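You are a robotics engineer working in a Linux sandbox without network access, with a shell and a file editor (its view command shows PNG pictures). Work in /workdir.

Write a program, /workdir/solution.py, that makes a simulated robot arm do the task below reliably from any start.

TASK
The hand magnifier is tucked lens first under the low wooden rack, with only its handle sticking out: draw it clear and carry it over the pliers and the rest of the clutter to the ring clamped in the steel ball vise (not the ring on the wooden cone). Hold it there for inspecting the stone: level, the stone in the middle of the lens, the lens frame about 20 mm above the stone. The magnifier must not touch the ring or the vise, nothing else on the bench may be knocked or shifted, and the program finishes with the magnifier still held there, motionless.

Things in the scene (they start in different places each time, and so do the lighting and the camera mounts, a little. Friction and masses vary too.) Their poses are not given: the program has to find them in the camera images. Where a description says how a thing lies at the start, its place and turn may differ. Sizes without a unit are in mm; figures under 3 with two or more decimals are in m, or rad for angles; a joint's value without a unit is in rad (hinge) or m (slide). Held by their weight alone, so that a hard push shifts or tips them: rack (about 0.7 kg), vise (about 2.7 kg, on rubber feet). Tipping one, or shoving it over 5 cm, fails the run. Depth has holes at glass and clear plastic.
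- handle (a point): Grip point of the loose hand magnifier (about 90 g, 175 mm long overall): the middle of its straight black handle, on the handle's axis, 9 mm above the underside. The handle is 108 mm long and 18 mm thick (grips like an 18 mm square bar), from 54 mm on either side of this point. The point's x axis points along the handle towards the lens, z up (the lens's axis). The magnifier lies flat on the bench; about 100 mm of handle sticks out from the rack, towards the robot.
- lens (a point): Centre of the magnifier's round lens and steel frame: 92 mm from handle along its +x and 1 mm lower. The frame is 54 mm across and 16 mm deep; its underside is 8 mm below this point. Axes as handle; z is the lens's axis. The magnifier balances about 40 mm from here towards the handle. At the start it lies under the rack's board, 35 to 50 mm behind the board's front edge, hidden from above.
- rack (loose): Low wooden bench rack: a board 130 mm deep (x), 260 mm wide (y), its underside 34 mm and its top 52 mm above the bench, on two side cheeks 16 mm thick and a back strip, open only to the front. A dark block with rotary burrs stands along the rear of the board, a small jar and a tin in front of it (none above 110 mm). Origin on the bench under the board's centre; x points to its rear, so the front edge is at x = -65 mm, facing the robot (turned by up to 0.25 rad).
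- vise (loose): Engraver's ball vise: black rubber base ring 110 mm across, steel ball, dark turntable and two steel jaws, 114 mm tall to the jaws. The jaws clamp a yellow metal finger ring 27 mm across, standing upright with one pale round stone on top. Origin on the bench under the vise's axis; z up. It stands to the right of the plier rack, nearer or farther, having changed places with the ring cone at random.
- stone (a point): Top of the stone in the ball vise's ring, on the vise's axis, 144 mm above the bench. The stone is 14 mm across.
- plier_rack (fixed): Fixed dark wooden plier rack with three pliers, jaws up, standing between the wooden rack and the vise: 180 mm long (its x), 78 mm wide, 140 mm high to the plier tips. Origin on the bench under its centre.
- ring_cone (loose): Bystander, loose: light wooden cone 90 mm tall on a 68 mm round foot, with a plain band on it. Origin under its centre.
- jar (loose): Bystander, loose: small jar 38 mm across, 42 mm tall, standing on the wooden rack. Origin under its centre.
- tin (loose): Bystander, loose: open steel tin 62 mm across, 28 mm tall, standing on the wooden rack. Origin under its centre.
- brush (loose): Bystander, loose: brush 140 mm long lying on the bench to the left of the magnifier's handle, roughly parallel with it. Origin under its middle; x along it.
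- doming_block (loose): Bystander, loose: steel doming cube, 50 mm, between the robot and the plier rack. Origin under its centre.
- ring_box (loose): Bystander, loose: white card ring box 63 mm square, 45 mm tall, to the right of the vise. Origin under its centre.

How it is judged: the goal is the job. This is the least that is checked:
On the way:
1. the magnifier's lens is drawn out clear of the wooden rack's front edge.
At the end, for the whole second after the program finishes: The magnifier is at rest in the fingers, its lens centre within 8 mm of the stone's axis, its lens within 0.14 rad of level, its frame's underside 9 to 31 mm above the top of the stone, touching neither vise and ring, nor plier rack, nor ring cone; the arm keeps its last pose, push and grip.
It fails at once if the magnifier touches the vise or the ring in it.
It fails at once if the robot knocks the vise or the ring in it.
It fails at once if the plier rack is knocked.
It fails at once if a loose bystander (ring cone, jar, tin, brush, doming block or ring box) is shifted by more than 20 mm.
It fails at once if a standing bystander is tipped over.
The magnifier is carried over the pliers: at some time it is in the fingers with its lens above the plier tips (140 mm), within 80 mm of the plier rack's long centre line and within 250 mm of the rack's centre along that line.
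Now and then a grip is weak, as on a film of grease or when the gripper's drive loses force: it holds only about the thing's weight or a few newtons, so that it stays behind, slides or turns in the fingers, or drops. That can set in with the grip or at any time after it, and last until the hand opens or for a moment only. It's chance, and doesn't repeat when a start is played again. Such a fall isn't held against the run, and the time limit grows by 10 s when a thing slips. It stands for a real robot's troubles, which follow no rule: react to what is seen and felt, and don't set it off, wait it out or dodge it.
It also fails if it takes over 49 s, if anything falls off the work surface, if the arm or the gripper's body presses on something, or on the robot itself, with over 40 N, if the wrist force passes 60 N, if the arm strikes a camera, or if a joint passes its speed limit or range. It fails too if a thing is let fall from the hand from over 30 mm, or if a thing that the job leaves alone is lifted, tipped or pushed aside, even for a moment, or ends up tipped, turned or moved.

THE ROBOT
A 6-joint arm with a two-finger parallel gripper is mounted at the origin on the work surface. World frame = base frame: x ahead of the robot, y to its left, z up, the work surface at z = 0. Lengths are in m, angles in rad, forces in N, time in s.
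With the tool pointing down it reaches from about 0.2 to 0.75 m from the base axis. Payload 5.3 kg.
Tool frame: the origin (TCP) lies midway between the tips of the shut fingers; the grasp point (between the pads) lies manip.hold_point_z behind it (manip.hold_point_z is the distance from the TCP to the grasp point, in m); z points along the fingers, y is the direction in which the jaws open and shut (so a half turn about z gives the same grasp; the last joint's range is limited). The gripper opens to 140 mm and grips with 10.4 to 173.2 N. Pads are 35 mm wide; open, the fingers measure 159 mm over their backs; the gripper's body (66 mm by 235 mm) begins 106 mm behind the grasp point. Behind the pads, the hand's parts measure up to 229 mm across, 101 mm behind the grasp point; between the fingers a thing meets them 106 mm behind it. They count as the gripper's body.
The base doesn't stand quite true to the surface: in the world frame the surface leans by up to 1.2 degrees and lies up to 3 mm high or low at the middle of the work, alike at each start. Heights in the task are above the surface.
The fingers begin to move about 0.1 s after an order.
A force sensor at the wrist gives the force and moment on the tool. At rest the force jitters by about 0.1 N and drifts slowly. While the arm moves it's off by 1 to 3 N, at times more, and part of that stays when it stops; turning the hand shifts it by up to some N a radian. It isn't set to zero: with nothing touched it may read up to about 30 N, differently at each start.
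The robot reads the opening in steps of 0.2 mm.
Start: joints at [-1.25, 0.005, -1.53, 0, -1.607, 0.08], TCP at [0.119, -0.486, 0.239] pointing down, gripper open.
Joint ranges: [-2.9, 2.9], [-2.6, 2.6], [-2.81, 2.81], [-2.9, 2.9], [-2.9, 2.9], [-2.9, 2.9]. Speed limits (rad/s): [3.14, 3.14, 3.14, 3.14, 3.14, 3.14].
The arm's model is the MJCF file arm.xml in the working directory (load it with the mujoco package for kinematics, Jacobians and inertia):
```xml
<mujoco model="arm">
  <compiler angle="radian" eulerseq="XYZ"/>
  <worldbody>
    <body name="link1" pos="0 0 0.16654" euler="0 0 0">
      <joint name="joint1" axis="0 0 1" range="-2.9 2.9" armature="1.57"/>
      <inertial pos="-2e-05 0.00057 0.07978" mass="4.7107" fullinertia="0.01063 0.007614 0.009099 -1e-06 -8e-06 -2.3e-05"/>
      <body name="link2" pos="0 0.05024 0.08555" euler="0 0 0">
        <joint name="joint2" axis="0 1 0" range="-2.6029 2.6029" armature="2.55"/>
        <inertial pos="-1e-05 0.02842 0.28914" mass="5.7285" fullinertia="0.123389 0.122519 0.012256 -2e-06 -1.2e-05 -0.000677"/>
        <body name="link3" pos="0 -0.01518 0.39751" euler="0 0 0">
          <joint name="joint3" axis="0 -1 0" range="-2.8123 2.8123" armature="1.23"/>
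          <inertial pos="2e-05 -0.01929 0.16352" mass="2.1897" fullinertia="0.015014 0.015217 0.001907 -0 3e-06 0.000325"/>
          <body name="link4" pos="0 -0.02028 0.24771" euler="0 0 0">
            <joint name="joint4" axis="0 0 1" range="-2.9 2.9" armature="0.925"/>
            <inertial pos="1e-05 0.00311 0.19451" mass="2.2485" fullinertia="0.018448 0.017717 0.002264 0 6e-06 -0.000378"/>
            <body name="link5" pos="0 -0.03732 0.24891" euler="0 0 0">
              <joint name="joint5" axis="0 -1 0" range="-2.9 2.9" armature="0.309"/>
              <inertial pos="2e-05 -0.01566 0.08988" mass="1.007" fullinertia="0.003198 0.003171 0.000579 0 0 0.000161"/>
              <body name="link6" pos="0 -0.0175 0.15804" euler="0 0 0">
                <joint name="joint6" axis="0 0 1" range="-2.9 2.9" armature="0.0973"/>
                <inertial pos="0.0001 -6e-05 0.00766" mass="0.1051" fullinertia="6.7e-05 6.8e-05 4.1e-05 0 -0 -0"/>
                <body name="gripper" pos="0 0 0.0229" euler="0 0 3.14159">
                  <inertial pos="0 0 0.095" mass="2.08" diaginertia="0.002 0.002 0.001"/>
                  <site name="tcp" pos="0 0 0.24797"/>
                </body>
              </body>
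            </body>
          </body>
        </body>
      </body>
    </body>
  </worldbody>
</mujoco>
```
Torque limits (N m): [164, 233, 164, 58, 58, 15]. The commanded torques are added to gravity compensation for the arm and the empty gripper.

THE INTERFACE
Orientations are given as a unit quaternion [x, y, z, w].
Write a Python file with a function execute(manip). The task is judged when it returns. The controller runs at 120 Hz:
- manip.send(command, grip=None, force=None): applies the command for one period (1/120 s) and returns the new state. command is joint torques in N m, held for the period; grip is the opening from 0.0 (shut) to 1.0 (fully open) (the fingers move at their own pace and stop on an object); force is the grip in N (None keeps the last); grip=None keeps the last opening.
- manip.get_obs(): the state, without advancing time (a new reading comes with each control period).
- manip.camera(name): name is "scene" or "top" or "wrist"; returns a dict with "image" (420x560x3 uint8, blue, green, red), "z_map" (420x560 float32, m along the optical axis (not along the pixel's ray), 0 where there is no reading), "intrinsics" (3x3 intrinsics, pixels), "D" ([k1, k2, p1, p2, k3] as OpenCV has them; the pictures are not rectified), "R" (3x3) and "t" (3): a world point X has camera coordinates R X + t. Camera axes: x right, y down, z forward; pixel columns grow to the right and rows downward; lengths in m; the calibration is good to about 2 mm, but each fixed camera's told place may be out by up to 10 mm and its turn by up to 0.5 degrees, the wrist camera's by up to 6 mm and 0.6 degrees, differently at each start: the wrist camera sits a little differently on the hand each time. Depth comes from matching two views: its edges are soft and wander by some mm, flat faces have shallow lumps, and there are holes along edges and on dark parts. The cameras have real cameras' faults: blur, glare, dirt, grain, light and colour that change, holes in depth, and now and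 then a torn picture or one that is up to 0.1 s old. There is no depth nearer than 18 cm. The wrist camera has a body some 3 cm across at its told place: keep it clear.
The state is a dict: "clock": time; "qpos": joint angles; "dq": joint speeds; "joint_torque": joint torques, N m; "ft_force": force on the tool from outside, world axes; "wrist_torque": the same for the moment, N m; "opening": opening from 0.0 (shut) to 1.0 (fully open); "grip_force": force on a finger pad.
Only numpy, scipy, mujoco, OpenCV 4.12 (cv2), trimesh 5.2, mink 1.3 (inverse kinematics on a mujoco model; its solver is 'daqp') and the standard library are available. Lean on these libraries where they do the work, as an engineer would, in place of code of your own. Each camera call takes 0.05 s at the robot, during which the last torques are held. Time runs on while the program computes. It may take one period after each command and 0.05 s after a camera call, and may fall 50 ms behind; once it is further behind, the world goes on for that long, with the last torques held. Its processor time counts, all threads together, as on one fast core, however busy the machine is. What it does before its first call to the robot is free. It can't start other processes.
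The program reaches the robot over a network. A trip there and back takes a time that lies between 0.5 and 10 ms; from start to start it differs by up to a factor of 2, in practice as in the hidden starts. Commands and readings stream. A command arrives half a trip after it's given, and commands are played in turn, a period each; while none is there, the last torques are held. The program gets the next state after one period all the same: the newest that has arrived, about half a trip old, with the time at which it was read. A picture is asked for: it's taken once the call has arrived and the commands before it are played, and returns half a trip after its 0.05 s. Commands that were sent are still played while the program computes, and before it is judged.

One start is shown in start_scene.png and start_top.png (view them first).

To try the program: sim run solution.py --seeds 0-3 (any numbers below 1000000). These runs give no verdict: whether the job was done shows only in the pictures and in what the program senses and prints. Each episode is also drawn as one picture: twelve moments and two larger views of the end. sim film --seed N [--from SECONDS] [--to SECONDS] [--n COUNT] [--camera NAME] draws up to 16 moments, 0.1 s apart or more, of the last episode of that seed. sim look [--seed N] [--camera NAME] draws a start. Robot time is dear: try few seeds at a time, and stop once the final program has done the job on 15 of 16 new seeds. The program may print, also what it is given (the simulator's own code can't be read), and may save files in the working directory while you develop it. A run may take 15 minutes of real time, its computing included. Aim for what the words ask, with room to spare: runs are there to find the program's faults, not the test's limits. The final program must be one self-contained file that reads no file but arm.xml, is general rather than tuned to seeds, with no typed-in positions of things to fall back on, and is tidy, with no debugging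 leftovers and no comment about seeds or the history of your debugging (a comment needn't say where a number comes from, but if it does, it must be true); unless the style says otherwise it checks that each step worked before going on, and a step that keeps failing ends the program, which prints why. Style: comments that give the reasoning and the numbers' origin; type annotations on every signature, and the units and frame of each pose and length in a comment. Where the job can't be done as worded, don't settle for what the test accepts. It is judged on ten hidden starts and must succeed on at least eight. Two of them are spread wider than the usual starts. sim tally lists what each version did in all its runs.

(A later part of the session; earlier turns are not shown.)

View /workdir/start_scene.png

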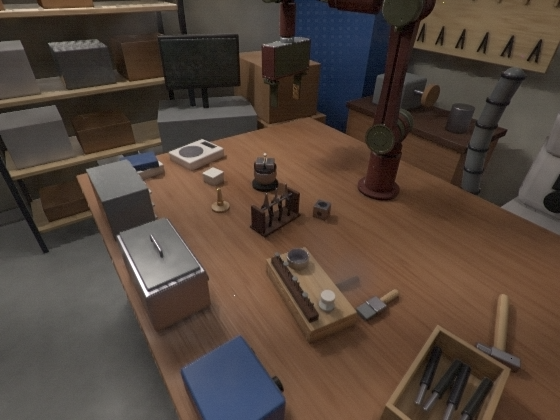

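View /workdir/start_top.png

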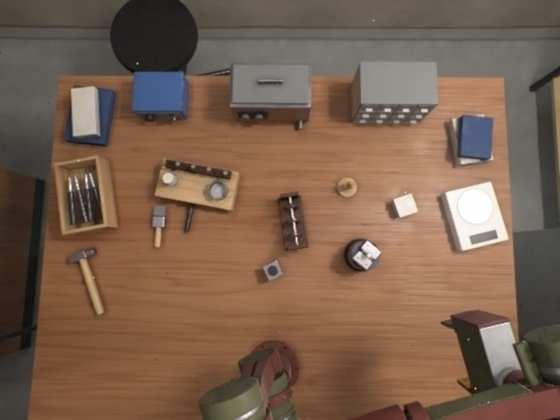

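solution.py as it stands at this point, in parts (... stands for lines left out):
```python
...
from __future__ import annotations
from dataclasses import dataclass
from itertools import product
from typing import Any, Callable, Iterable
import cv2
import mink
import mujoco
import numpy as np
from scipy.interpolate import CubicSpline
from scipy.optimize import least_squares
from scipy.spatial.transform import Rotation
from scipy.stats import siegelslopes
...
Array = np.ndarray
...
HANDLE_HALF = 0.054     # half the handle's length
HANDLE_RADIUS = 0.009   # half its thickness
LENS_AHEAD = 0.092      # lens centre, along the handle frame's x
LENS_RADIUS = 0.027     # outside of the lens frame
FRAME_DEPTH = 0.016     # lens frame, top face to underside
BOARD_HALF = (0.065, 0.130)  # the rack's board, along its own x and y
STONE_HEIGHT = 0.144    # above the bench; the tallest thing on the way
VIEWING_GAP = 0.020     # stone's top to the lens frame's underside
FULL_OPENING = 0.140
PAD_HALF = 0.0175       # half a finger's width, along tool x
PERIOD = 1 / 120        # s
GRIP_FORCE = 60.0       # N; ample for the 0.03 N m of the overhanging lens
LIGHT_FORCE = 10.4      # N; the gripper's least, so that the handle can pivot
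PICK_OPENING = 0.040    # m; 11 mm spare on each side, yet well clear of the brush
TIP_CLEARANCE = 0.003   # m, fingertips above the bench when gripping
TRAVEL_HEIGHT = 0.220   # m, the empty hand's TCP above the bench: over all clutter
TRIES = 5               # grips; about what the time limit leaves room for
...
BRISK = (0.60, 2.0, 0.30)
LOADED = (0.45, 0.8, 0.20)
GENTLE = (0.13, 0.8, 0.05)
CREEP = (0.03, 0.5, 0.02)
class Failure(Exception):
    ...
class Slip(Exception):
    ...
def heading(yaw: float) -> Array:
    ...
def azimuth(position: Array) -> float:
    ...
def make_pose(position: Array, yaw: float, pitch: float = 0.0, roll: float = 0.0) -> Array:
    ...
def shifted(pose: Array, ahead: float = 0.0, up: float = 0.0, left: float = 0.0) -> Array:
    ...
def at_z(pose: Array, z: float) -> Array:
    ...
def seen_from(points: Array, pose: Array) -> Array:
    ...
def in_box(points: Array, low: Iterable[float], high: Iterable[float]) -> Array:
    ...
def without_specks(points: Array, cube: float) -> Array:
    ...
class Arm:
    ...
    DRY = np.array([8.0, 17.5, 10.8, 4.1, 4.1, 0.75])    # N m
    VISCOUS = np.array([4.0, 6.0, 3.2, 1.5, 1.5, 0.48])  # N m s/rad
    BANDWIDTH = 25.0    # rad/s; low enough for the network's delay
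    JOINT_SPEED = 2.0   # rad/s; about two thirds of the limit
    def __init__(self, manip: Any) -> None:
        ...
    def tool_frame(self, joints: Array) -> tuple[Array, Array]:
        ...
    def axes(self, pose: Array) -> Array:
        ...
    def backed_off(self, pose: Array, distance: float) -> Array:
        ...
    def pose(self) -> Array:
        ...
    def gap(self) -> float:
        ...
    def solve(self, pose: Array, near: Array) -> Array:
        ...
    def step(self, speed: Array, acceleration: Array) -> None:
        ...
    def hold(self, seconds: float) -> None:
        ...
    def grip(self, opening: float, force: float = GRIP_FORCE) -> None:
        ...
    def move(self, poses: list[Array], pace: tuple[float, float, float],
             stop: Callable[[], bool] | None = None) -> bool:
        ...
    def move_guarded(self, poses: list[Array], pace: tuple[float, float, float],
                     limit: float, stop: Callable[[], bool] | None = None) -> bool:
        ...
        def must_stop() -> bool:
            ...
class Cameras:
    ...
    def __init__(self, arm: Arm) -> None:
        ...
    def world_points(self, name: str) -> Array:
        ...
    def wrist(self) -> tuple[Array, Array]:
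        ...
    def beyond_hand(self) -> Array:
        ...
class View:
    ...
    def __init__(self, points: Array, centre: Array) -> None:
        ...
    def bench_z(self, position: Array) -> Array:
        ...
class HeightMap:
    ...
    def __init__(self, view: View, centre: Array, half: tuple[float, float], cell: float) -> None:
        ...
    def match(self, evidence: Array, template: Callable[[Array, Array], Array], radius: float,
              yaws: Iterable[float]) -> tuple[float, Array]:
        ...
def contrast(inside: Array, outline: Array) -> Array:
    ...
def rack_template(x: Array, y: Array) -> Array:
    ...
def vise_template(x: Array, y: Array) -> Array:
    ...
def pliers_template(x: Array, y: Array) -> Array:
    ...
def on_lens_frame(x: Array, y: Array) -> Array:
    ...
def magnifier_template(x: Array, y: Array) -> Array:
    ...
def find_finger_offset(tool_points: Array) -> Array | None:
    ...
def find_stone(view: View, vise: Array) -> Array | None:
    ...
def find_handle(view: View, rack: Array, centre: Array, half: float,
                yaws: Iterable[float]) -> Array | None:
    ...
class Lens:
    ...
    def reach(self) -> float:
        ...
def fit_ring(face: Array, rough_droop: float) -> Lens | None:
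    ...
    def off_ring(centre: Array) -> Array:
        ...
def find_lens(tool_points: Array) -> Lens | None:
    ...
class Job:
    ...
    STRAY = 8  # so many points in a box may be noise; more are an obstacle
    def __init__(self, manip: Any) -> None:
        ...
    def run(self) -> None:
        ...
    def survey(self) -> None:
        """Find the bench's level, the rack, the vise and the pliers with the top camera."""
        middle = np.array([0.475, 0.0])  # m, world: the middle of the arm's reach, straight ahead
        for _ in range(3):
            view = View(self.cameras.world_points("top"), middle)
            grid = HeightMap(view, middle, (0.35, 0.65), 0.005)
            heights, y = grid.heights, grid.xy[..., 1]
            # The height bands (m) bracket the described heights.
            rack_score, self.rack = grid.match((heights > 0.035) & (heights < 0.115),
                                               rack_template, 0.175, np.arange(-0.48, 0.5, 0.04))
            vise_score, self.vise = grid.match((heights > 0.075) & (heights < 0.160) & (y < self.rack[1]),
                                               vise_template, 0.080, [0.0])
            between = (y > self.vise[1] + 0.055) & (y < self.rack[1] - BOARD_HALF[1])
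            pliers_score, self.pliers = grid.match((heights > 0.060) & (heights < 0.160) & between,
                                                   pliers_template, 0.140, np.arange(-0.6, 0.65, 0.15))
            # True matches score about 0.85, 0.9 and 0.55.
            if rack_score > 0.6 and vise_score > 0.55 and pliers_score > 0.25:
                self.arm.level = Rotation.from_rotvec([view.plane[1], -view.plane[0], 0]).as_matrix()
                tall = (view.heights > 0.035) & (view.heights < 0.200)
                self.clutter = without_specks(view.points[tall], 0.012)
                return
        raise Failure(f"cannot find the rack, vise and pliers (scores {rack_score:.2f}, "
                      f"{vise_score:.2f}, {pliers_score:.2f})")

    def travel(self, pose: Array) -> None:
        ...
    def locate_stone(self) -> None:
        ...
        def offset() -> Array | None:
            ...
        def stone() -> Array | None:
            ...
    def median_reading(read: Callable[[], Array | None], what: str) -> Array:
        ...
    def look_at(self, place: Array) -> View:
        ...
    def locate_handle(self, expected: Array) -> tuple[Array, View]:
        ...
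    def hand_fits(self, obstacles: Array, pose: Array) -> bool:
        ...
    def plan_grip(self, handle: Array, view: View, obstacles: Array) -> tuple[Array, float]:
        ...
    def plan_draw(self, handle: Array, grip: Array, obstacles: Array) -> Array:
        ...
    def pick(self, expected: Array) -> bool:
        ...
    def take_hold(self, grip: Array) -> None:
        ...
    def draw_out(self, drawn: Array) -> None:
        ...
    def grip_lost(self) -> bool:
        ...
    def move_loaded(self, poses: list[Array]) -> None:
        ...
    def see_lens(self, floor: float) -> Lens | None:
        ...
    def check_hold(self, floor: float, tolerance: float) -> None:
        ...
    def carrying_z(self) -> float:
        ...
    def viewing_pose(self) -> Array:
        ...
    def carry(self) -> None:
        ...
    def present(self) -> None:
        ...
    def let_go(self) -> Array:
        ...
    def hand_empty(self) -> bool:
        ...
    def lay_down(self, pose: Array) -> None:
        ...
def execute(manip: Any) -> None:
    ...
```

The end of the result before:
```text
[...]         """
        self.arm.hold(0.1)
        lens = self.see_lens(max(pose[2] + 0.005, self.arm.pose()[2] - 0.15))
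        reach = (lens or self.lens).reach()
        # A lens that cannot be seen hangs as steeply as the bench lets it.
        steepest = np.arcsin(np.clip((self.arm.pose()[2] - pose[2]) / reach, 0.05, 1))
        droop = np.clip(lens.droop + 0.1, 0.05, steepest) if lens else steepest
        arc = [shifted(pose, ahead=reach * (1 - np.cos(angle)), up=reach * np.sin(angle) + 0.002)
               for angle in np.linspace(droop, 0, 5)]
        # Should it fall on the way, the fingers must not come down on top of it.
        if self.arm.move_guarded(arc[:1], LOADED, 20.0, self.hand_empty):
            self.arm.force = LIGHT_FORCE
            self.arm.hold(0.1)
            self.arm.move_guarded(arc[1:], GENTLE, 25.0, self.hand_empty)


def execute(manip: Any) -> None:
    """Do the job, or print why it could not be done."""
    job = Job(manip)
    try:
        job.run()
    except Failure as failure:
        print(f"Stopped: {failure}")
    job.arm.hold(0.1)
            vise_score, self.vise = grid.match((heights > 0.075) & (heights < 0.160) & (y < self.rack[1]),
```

```bash
cd /workdir; python - <<'E'
s=open('solution.py').read()
a=s.index("            rack_score, self.rack = grid.match"); b=s.index("            # True matches score")
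s=s[:a]+'''            rack_score, self.rack = grid.match(
                (heights > 0.035) & (heights < 0.115), rack_template, 0.175,
                np.arange(-0.48, 0.5, 0.04))
            vise_score, self.vise = grid.match(
                (heights > 0.075) & (heights < 0.160) & (y < self.rack[1]), vise_template, 0.080,
                [0.0])
            between = (y > self.vise[1] + 0.055) & (y < self.rack[1] - BOARD_HALF[1])
            pliers_score, self.pliers = grid.match(
                (heights > 0.060) & (heights < 0.160) & between, pliers_template, 0.140,
                np.arange(-0.6, 0.65, 0.15))
'''+s[b:]
s=s.replace("about 0.85, 0.9 and 0.55","about 0.9, 0.9 and 0.5")
open('solution.py','w').write(s)
E
sim run solution.py --seeds 100-107
```

```text
seed 100: ran (22.69 s, 0.72 s of it while the program computed)
  peaks (forces smoothed over 0.04 s; joint_speed as a share of its limit): {'wrist_N': 4.87, 'joint_speed': 0.44}
  printed:
    9.5 s: the grip gave way
    Holding the lens 20.8 mm above the stone, 0.0 mm off its axis.
seed 101: ran (14.67 s, 0.62 s of it while the program computed)
  peaks (forces smoothed over 0.04 s; joint_speed as a share of its limit): {'wrist_N': 4.31, 'joint_speed': 0.49}
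  printed:
    Holding the lens 20.6 mm above the stone, 0.3 mm off its axis.
seed 102: ran (15.93 s, 0.73 s of it while the program computed)
  peaks (forces smoothed over 0.04 s; joint_speed as a share of its limit): {'wrist_N': 4.27, 'joint_speed': 0.42}
  printed:
    Holding the lens 20.8 mm above the stone, 0.3 mm off its axis.
seed 103: ran (21.97 s, 1.07 s of it while the program computed)
  peaks (forces smoothed over 0.04 s; joint_speed as a share of its limit): {'wrist_N': 4.88, 'joint_speed': 0.41}
  printed:
    9.6 s: the magnifier slid or turned in the fingers
    Holding the lens 20.6 mm above the stone, 0.1 mm off its axis.
seed 104: ran (15.38 s, 0.32 s of it while the program computed)
  peaks (forces smoothed over 0.04 s; joint_speed as a share of its limit): {'wrist_N': 4.27, 'joint_speed': 0.42}
  printed:
    Holding the lens 20.6 mm above the stone, 0.2 mm off its axis.
seed 105: ran (15.18 s, 0.38 s of it while the program computed)
  peaks (forces smoothed over 0.04 s; joint_speed as a share of its limit): {'wrist_N': 4.26, 'joint_speed': 0.46}
  printed:
    Holding the lens 20.7 mm above the stone, 0.1 mm off its axis.
seed 106: ran (15.62 s, 0.38 s of it while the program computed)
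  peaks (forces smoothed over 0.04 s; joint_speed as a share of its limit): {'wrist_N': 4.26, 'joint_speed': 0.37}
  printed:
    Holding the lens 21.0 mm above the stone, 0.2 mm off its axis.
seed 107: ran (15.12 s, 0.34 s of it while the program computed)
  peaks (forces smoothed over 0.04 s; joint_speed as a share of its limit): {'wrist_N': 4.28, 'joint_speed': 0.38}
  printed:
    Holding the lens 20.9 mm above the stone, 0.1 mm off its axis.
seed 100 drawn, picture: /workdir/pics/film_50_100.png
seed 101 drawn, picture: /workdir/pics/film_50_101.png
seed 102 drawn, picture: /workdir/pics/film_50_102.png
seed 103 drawn, picture: /workdir/pics/film_50_103.png
seed 104 drawn, picture: /workdir/pics/film_50_104.png
seed 105 drawn, picture: /workdir/pics/film_50_105.png
seed 106 drawn, picture: /workdir/pics/film_50_106.png
seed 107 drawn, picture: /workdir/pics/film_50_107.png
8 run
```

```bash
cd /workdir; sim run solution.py --seeds 108-115 | grep -v drawn; python - <<'E'
import cv2,glob,numpy as np
W=[];T=[]
for s in range(100,116):
    im=cv2.imread(glob.glob(f'/workdir/pics/film_*_{s}.png')[0]); W.append(cv2.resize(im[750:950,205:405],None,fx=2,fy=2,interpolation=cv2.INTER_CUBIC)); T.append(im[760:1040,660:1140])
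for n,L in(('a',W),('b',T)): cv2.imwrite(f'/workdir/pics/{n}.png',np.vstack([np.hstack(L[i:i+4]) for i in range(0,16,4)]))
E
```

View /workdir/pics/a.png

View /workdir/pics/b.png

```text
seed 108: ran (15.61 s, 0.32 s of it while the program computed)
  peaks (forces smoothed over 0.04 s; joint_speed as a share of its limit): {'wrist_N': 4.25, 'joint_speed': 0.37}
  printed:
    Holding the lens 20.7 mm above the stone, 0.1 mm off its axis.
seed 109: ran (27.24 s, 0.66 s of it while the program computed)
  peaks (forces smoothed over 0.04 s; joint_speed as a share of its limit): {'wrist_N': 5.02, 'joint_speed': 0.4}
  printed:
    8.0 s: the grip gave way
    13.7 s: the grip gave way
    Holding the lens 20.9 mm above the stone, 0.2 mm off its axis.
seed 110: ran (15.15 s, 0.29 s of it while the program computed)
  peaks (forces smoothed over 0.04 s; joint_speed as a share of its limit): {'wrist_N': 4.4, 'joint_speed': 0.44}
  printed:
    Holding the lens 20.7 mm above the stone, 0.2 mm off its axis.
seed 111: ran (14.84 s, 0.32 s of it while the program computed)
  peaks (forces smoothed over 0.04 s; joint_speed as a share of its limit): {'wrist_N': 4.24, 'joint_speed': 0.48}
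  printed:
    Holding the lens 20.6 mm above the stone, 0.3 mm off its axis.
seed 112: ran (16.09 s, 0.23 s of it while the program computed)
  peaks (forces smoothed over 0.04 s; joint_speed as a share of its limit): {'wrist_N': 4.37, 'joint_speed': 0.37}
  printed:
    Holding the lens 20.8 mm above the stone, 0.1 mm off its axis.
seed 113: ran (20.57 s, 0.42 s of it while the program computed)
  peaks (forces smoothed over 0.04 s; joint_speed as a share of its limit): {'wrist_N': 4.94, 'joint_speed': 0.43}
  printed:
    7.4 s: the grip gave way
    Holding the lens 20.8 mm above the stone, 0.0 mm off its axis.
seed 114: ran (24.14 s, 0.54 s of it while the program computed)
  peaks (forces smoothed over 0.04 s; joint_speed as a share of its limit): {'wrist_N': 4.79, 'joint_speed': 0.45}
  printed:
    10.3 s: the grip gave way
    Holding the lens 20.7 mm above the stone, 0.3 mm off its axis.
seed 115: ran (14.72 s, 0.25 s of it while the program computed)
  peaks (forces smoothed over 0.04 s; joint_speed as a share of its limit): {'wrist_N': 4.3, 'joint_speed': 0.43}
  printed:
    Holding the lens 20.7 mm above the stone, 0.2 mm off its axis.
8 run
```

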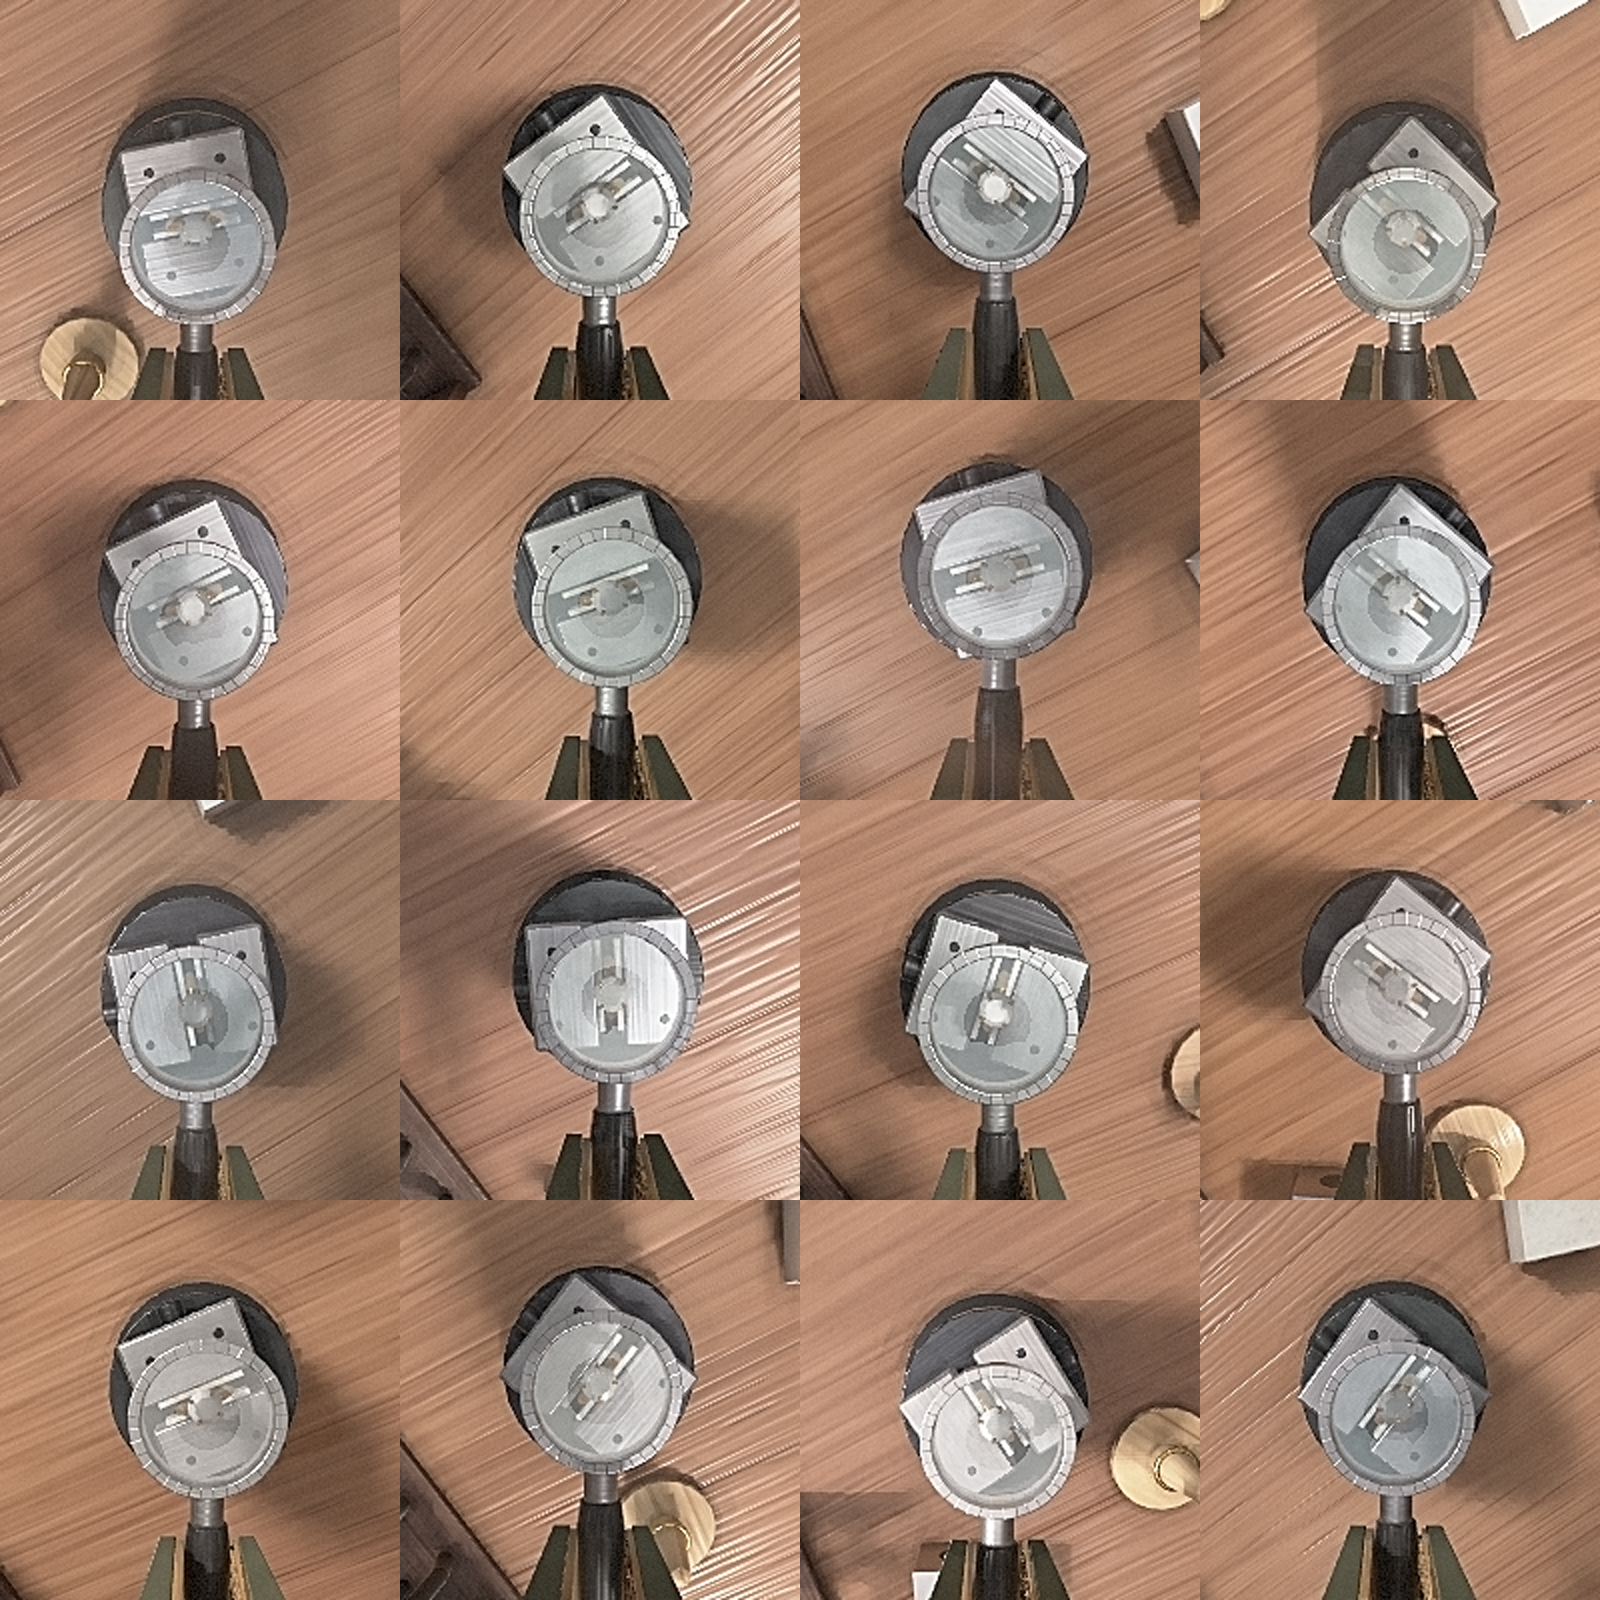

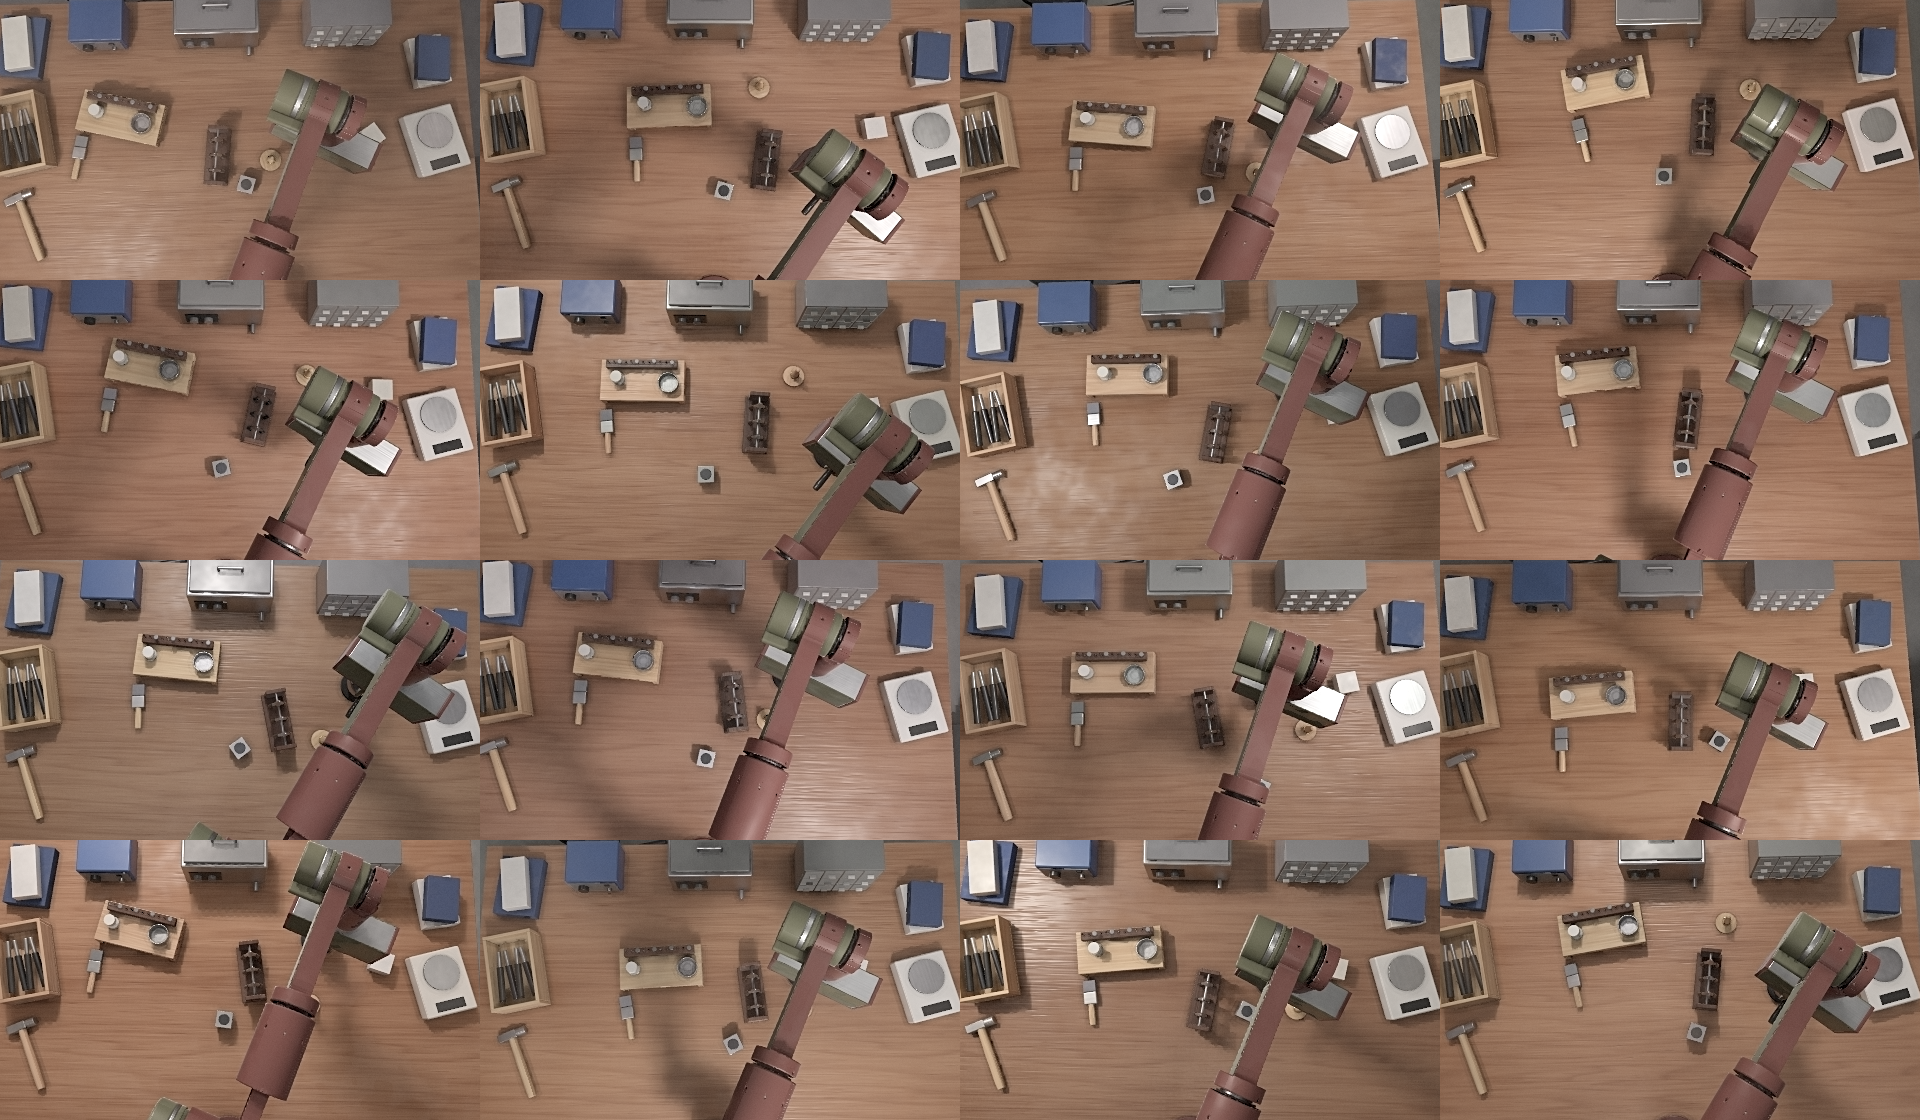

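```bash
cd /workdir; for a in "114 9.6 13" "100 9 12" "103 9 12" "109 12.8 16"; do set -- $a; sim film --seed $1 --from $2 --to $3 --n 8 --camera wrist; done; python - <<'E'
import cv2,glob,numpy as np
cv2.imwrite('/workdir/pics/a.png',np.vstack([cv2.resize(i:=cv2.imread(glob.glob(f'/workdir/pics/part_*_{s}.png')[0]),(1200,i.shape[0]*1200//i.shape[1])) for s in(114,100,103,109)]))
E
sim tally | tail -8; mkdir -p dev; mv lib.py probe.py t*.py v*.py show.py dbg.py rec.py *.sh data dev/; ls
```

View /workdir/pics/a.png

```text
picture: /workdir/pics/part_1_114.png
picture: /workdir/pics/part_2_100.png
picture: /workdir/pics/part_3_103.png
picture: /workdir/pics/part_4_109.png
version 18, inj_31.py: 1 runs, on seeds 31; peak wrist force 5 N, highest fall 230 mm, largest shift of a thing to be left alone 0 mm
version 19, inj_32.py: 1 runs, on seeds 32; peak wrist force 6 N, highest fall 212 mm, largest shift of a thing to be left alone 0 mm
version 20, inj_33.py: 1 runs, on seeds 33; peak wrist force 5 N, highest fall 0 mm, largest shift of a thing to be left alone 0 mm
version 21, inj_31.py: 1 runs, on seeds 31; peak wrist force 5 N, highest fall 196 mm, largest shift of a thing to be left alone 0 mm
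version 22, inj_32.py: 1 runs, on seeds 32; peak wrist force 6 N, highest fall 194 mm, largest shift of a thing to be left alone 0 mm
version 23, inj_30.py: 1 runs, on seeds 30; peak wrist force 6 N, highest fall 180 mm, largest shift of a thing to be left alone 0 mm
version 24, inj_34.py: 1 runs, on seeds 34; peak wrist force 5 N, highest fall 133 mm, largest shift of a thing to be left alone 0 mm
version 25, solution.py as it stands: 16 runs, on seeds 100-115; peak wrist force 5 N, highest fall 0 mm, largest shift of a thing to be left alone 0 mm
arm.xml
dev
pics
solution.py
start_scene.png
start_top.png
```

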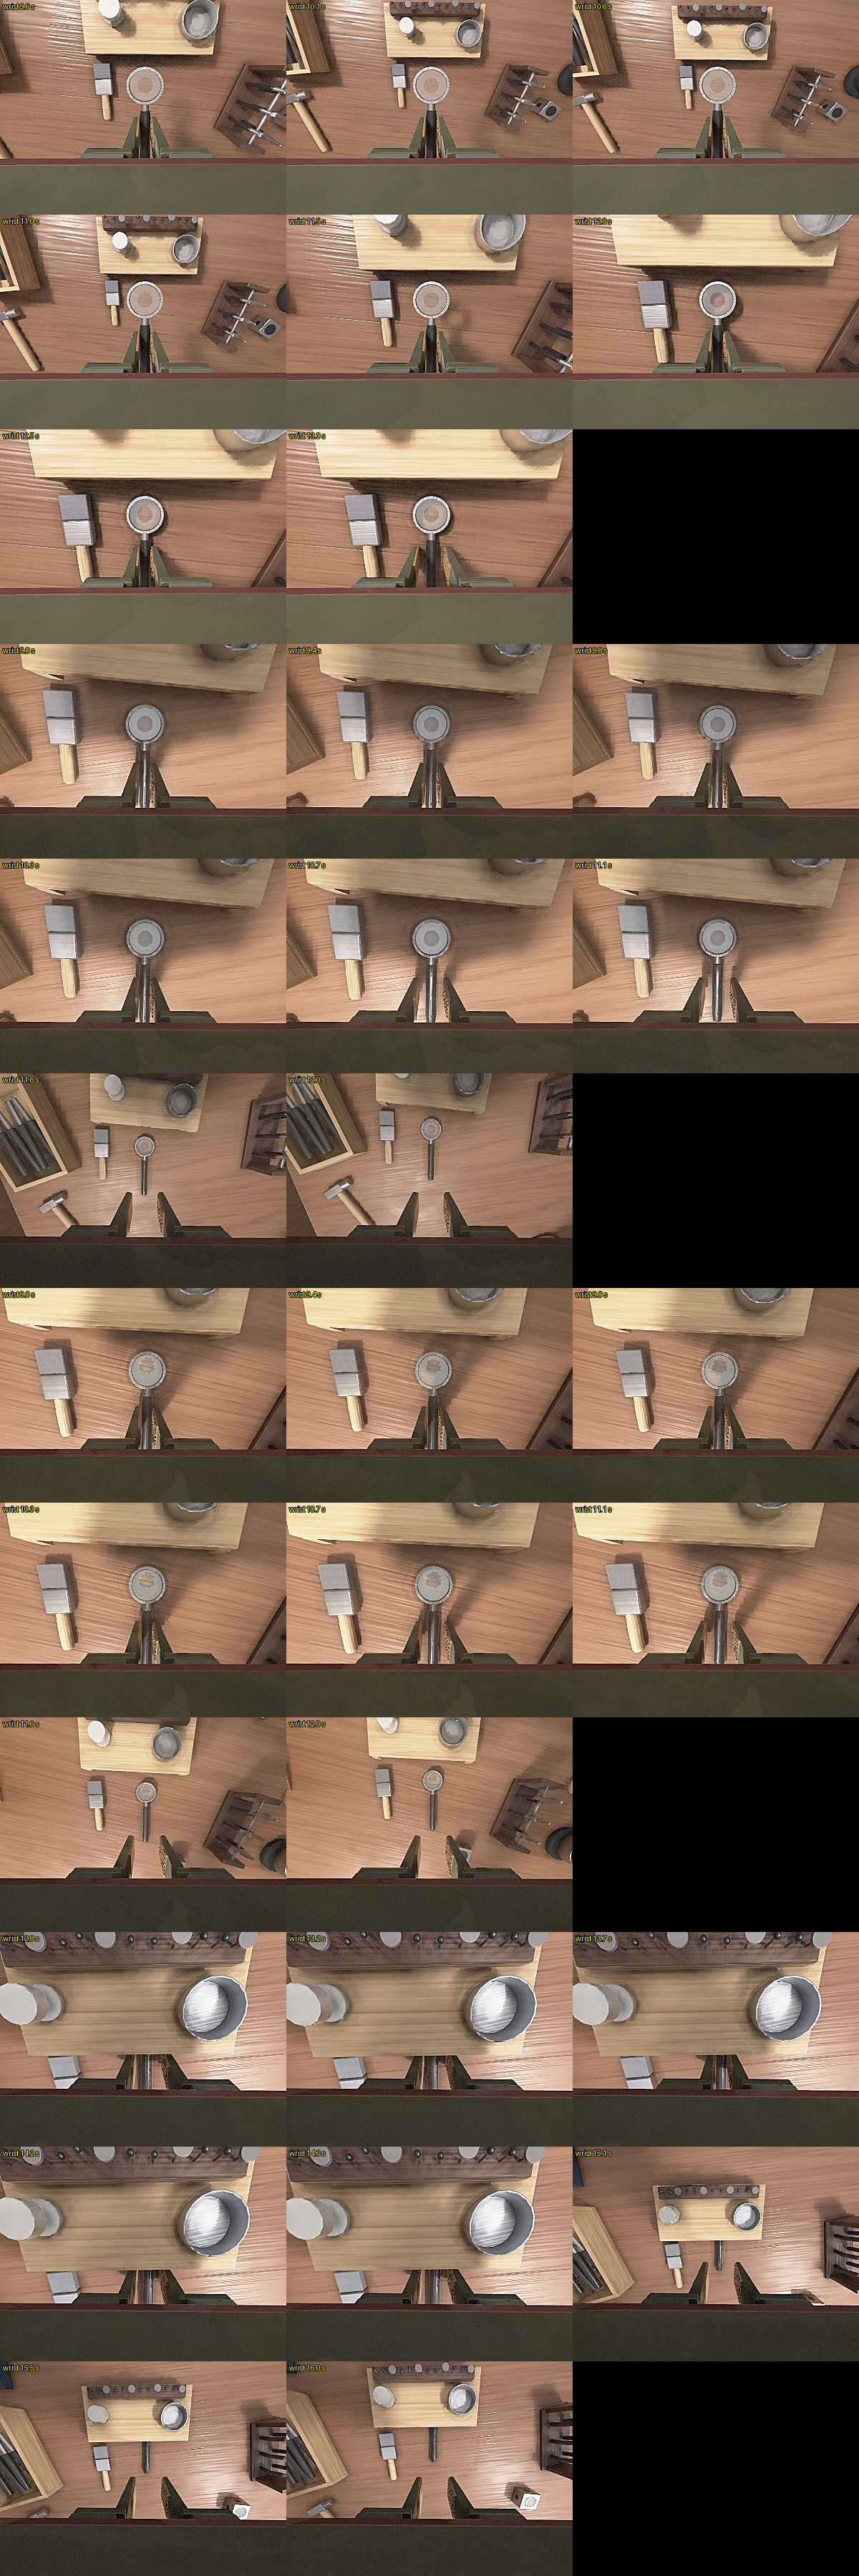

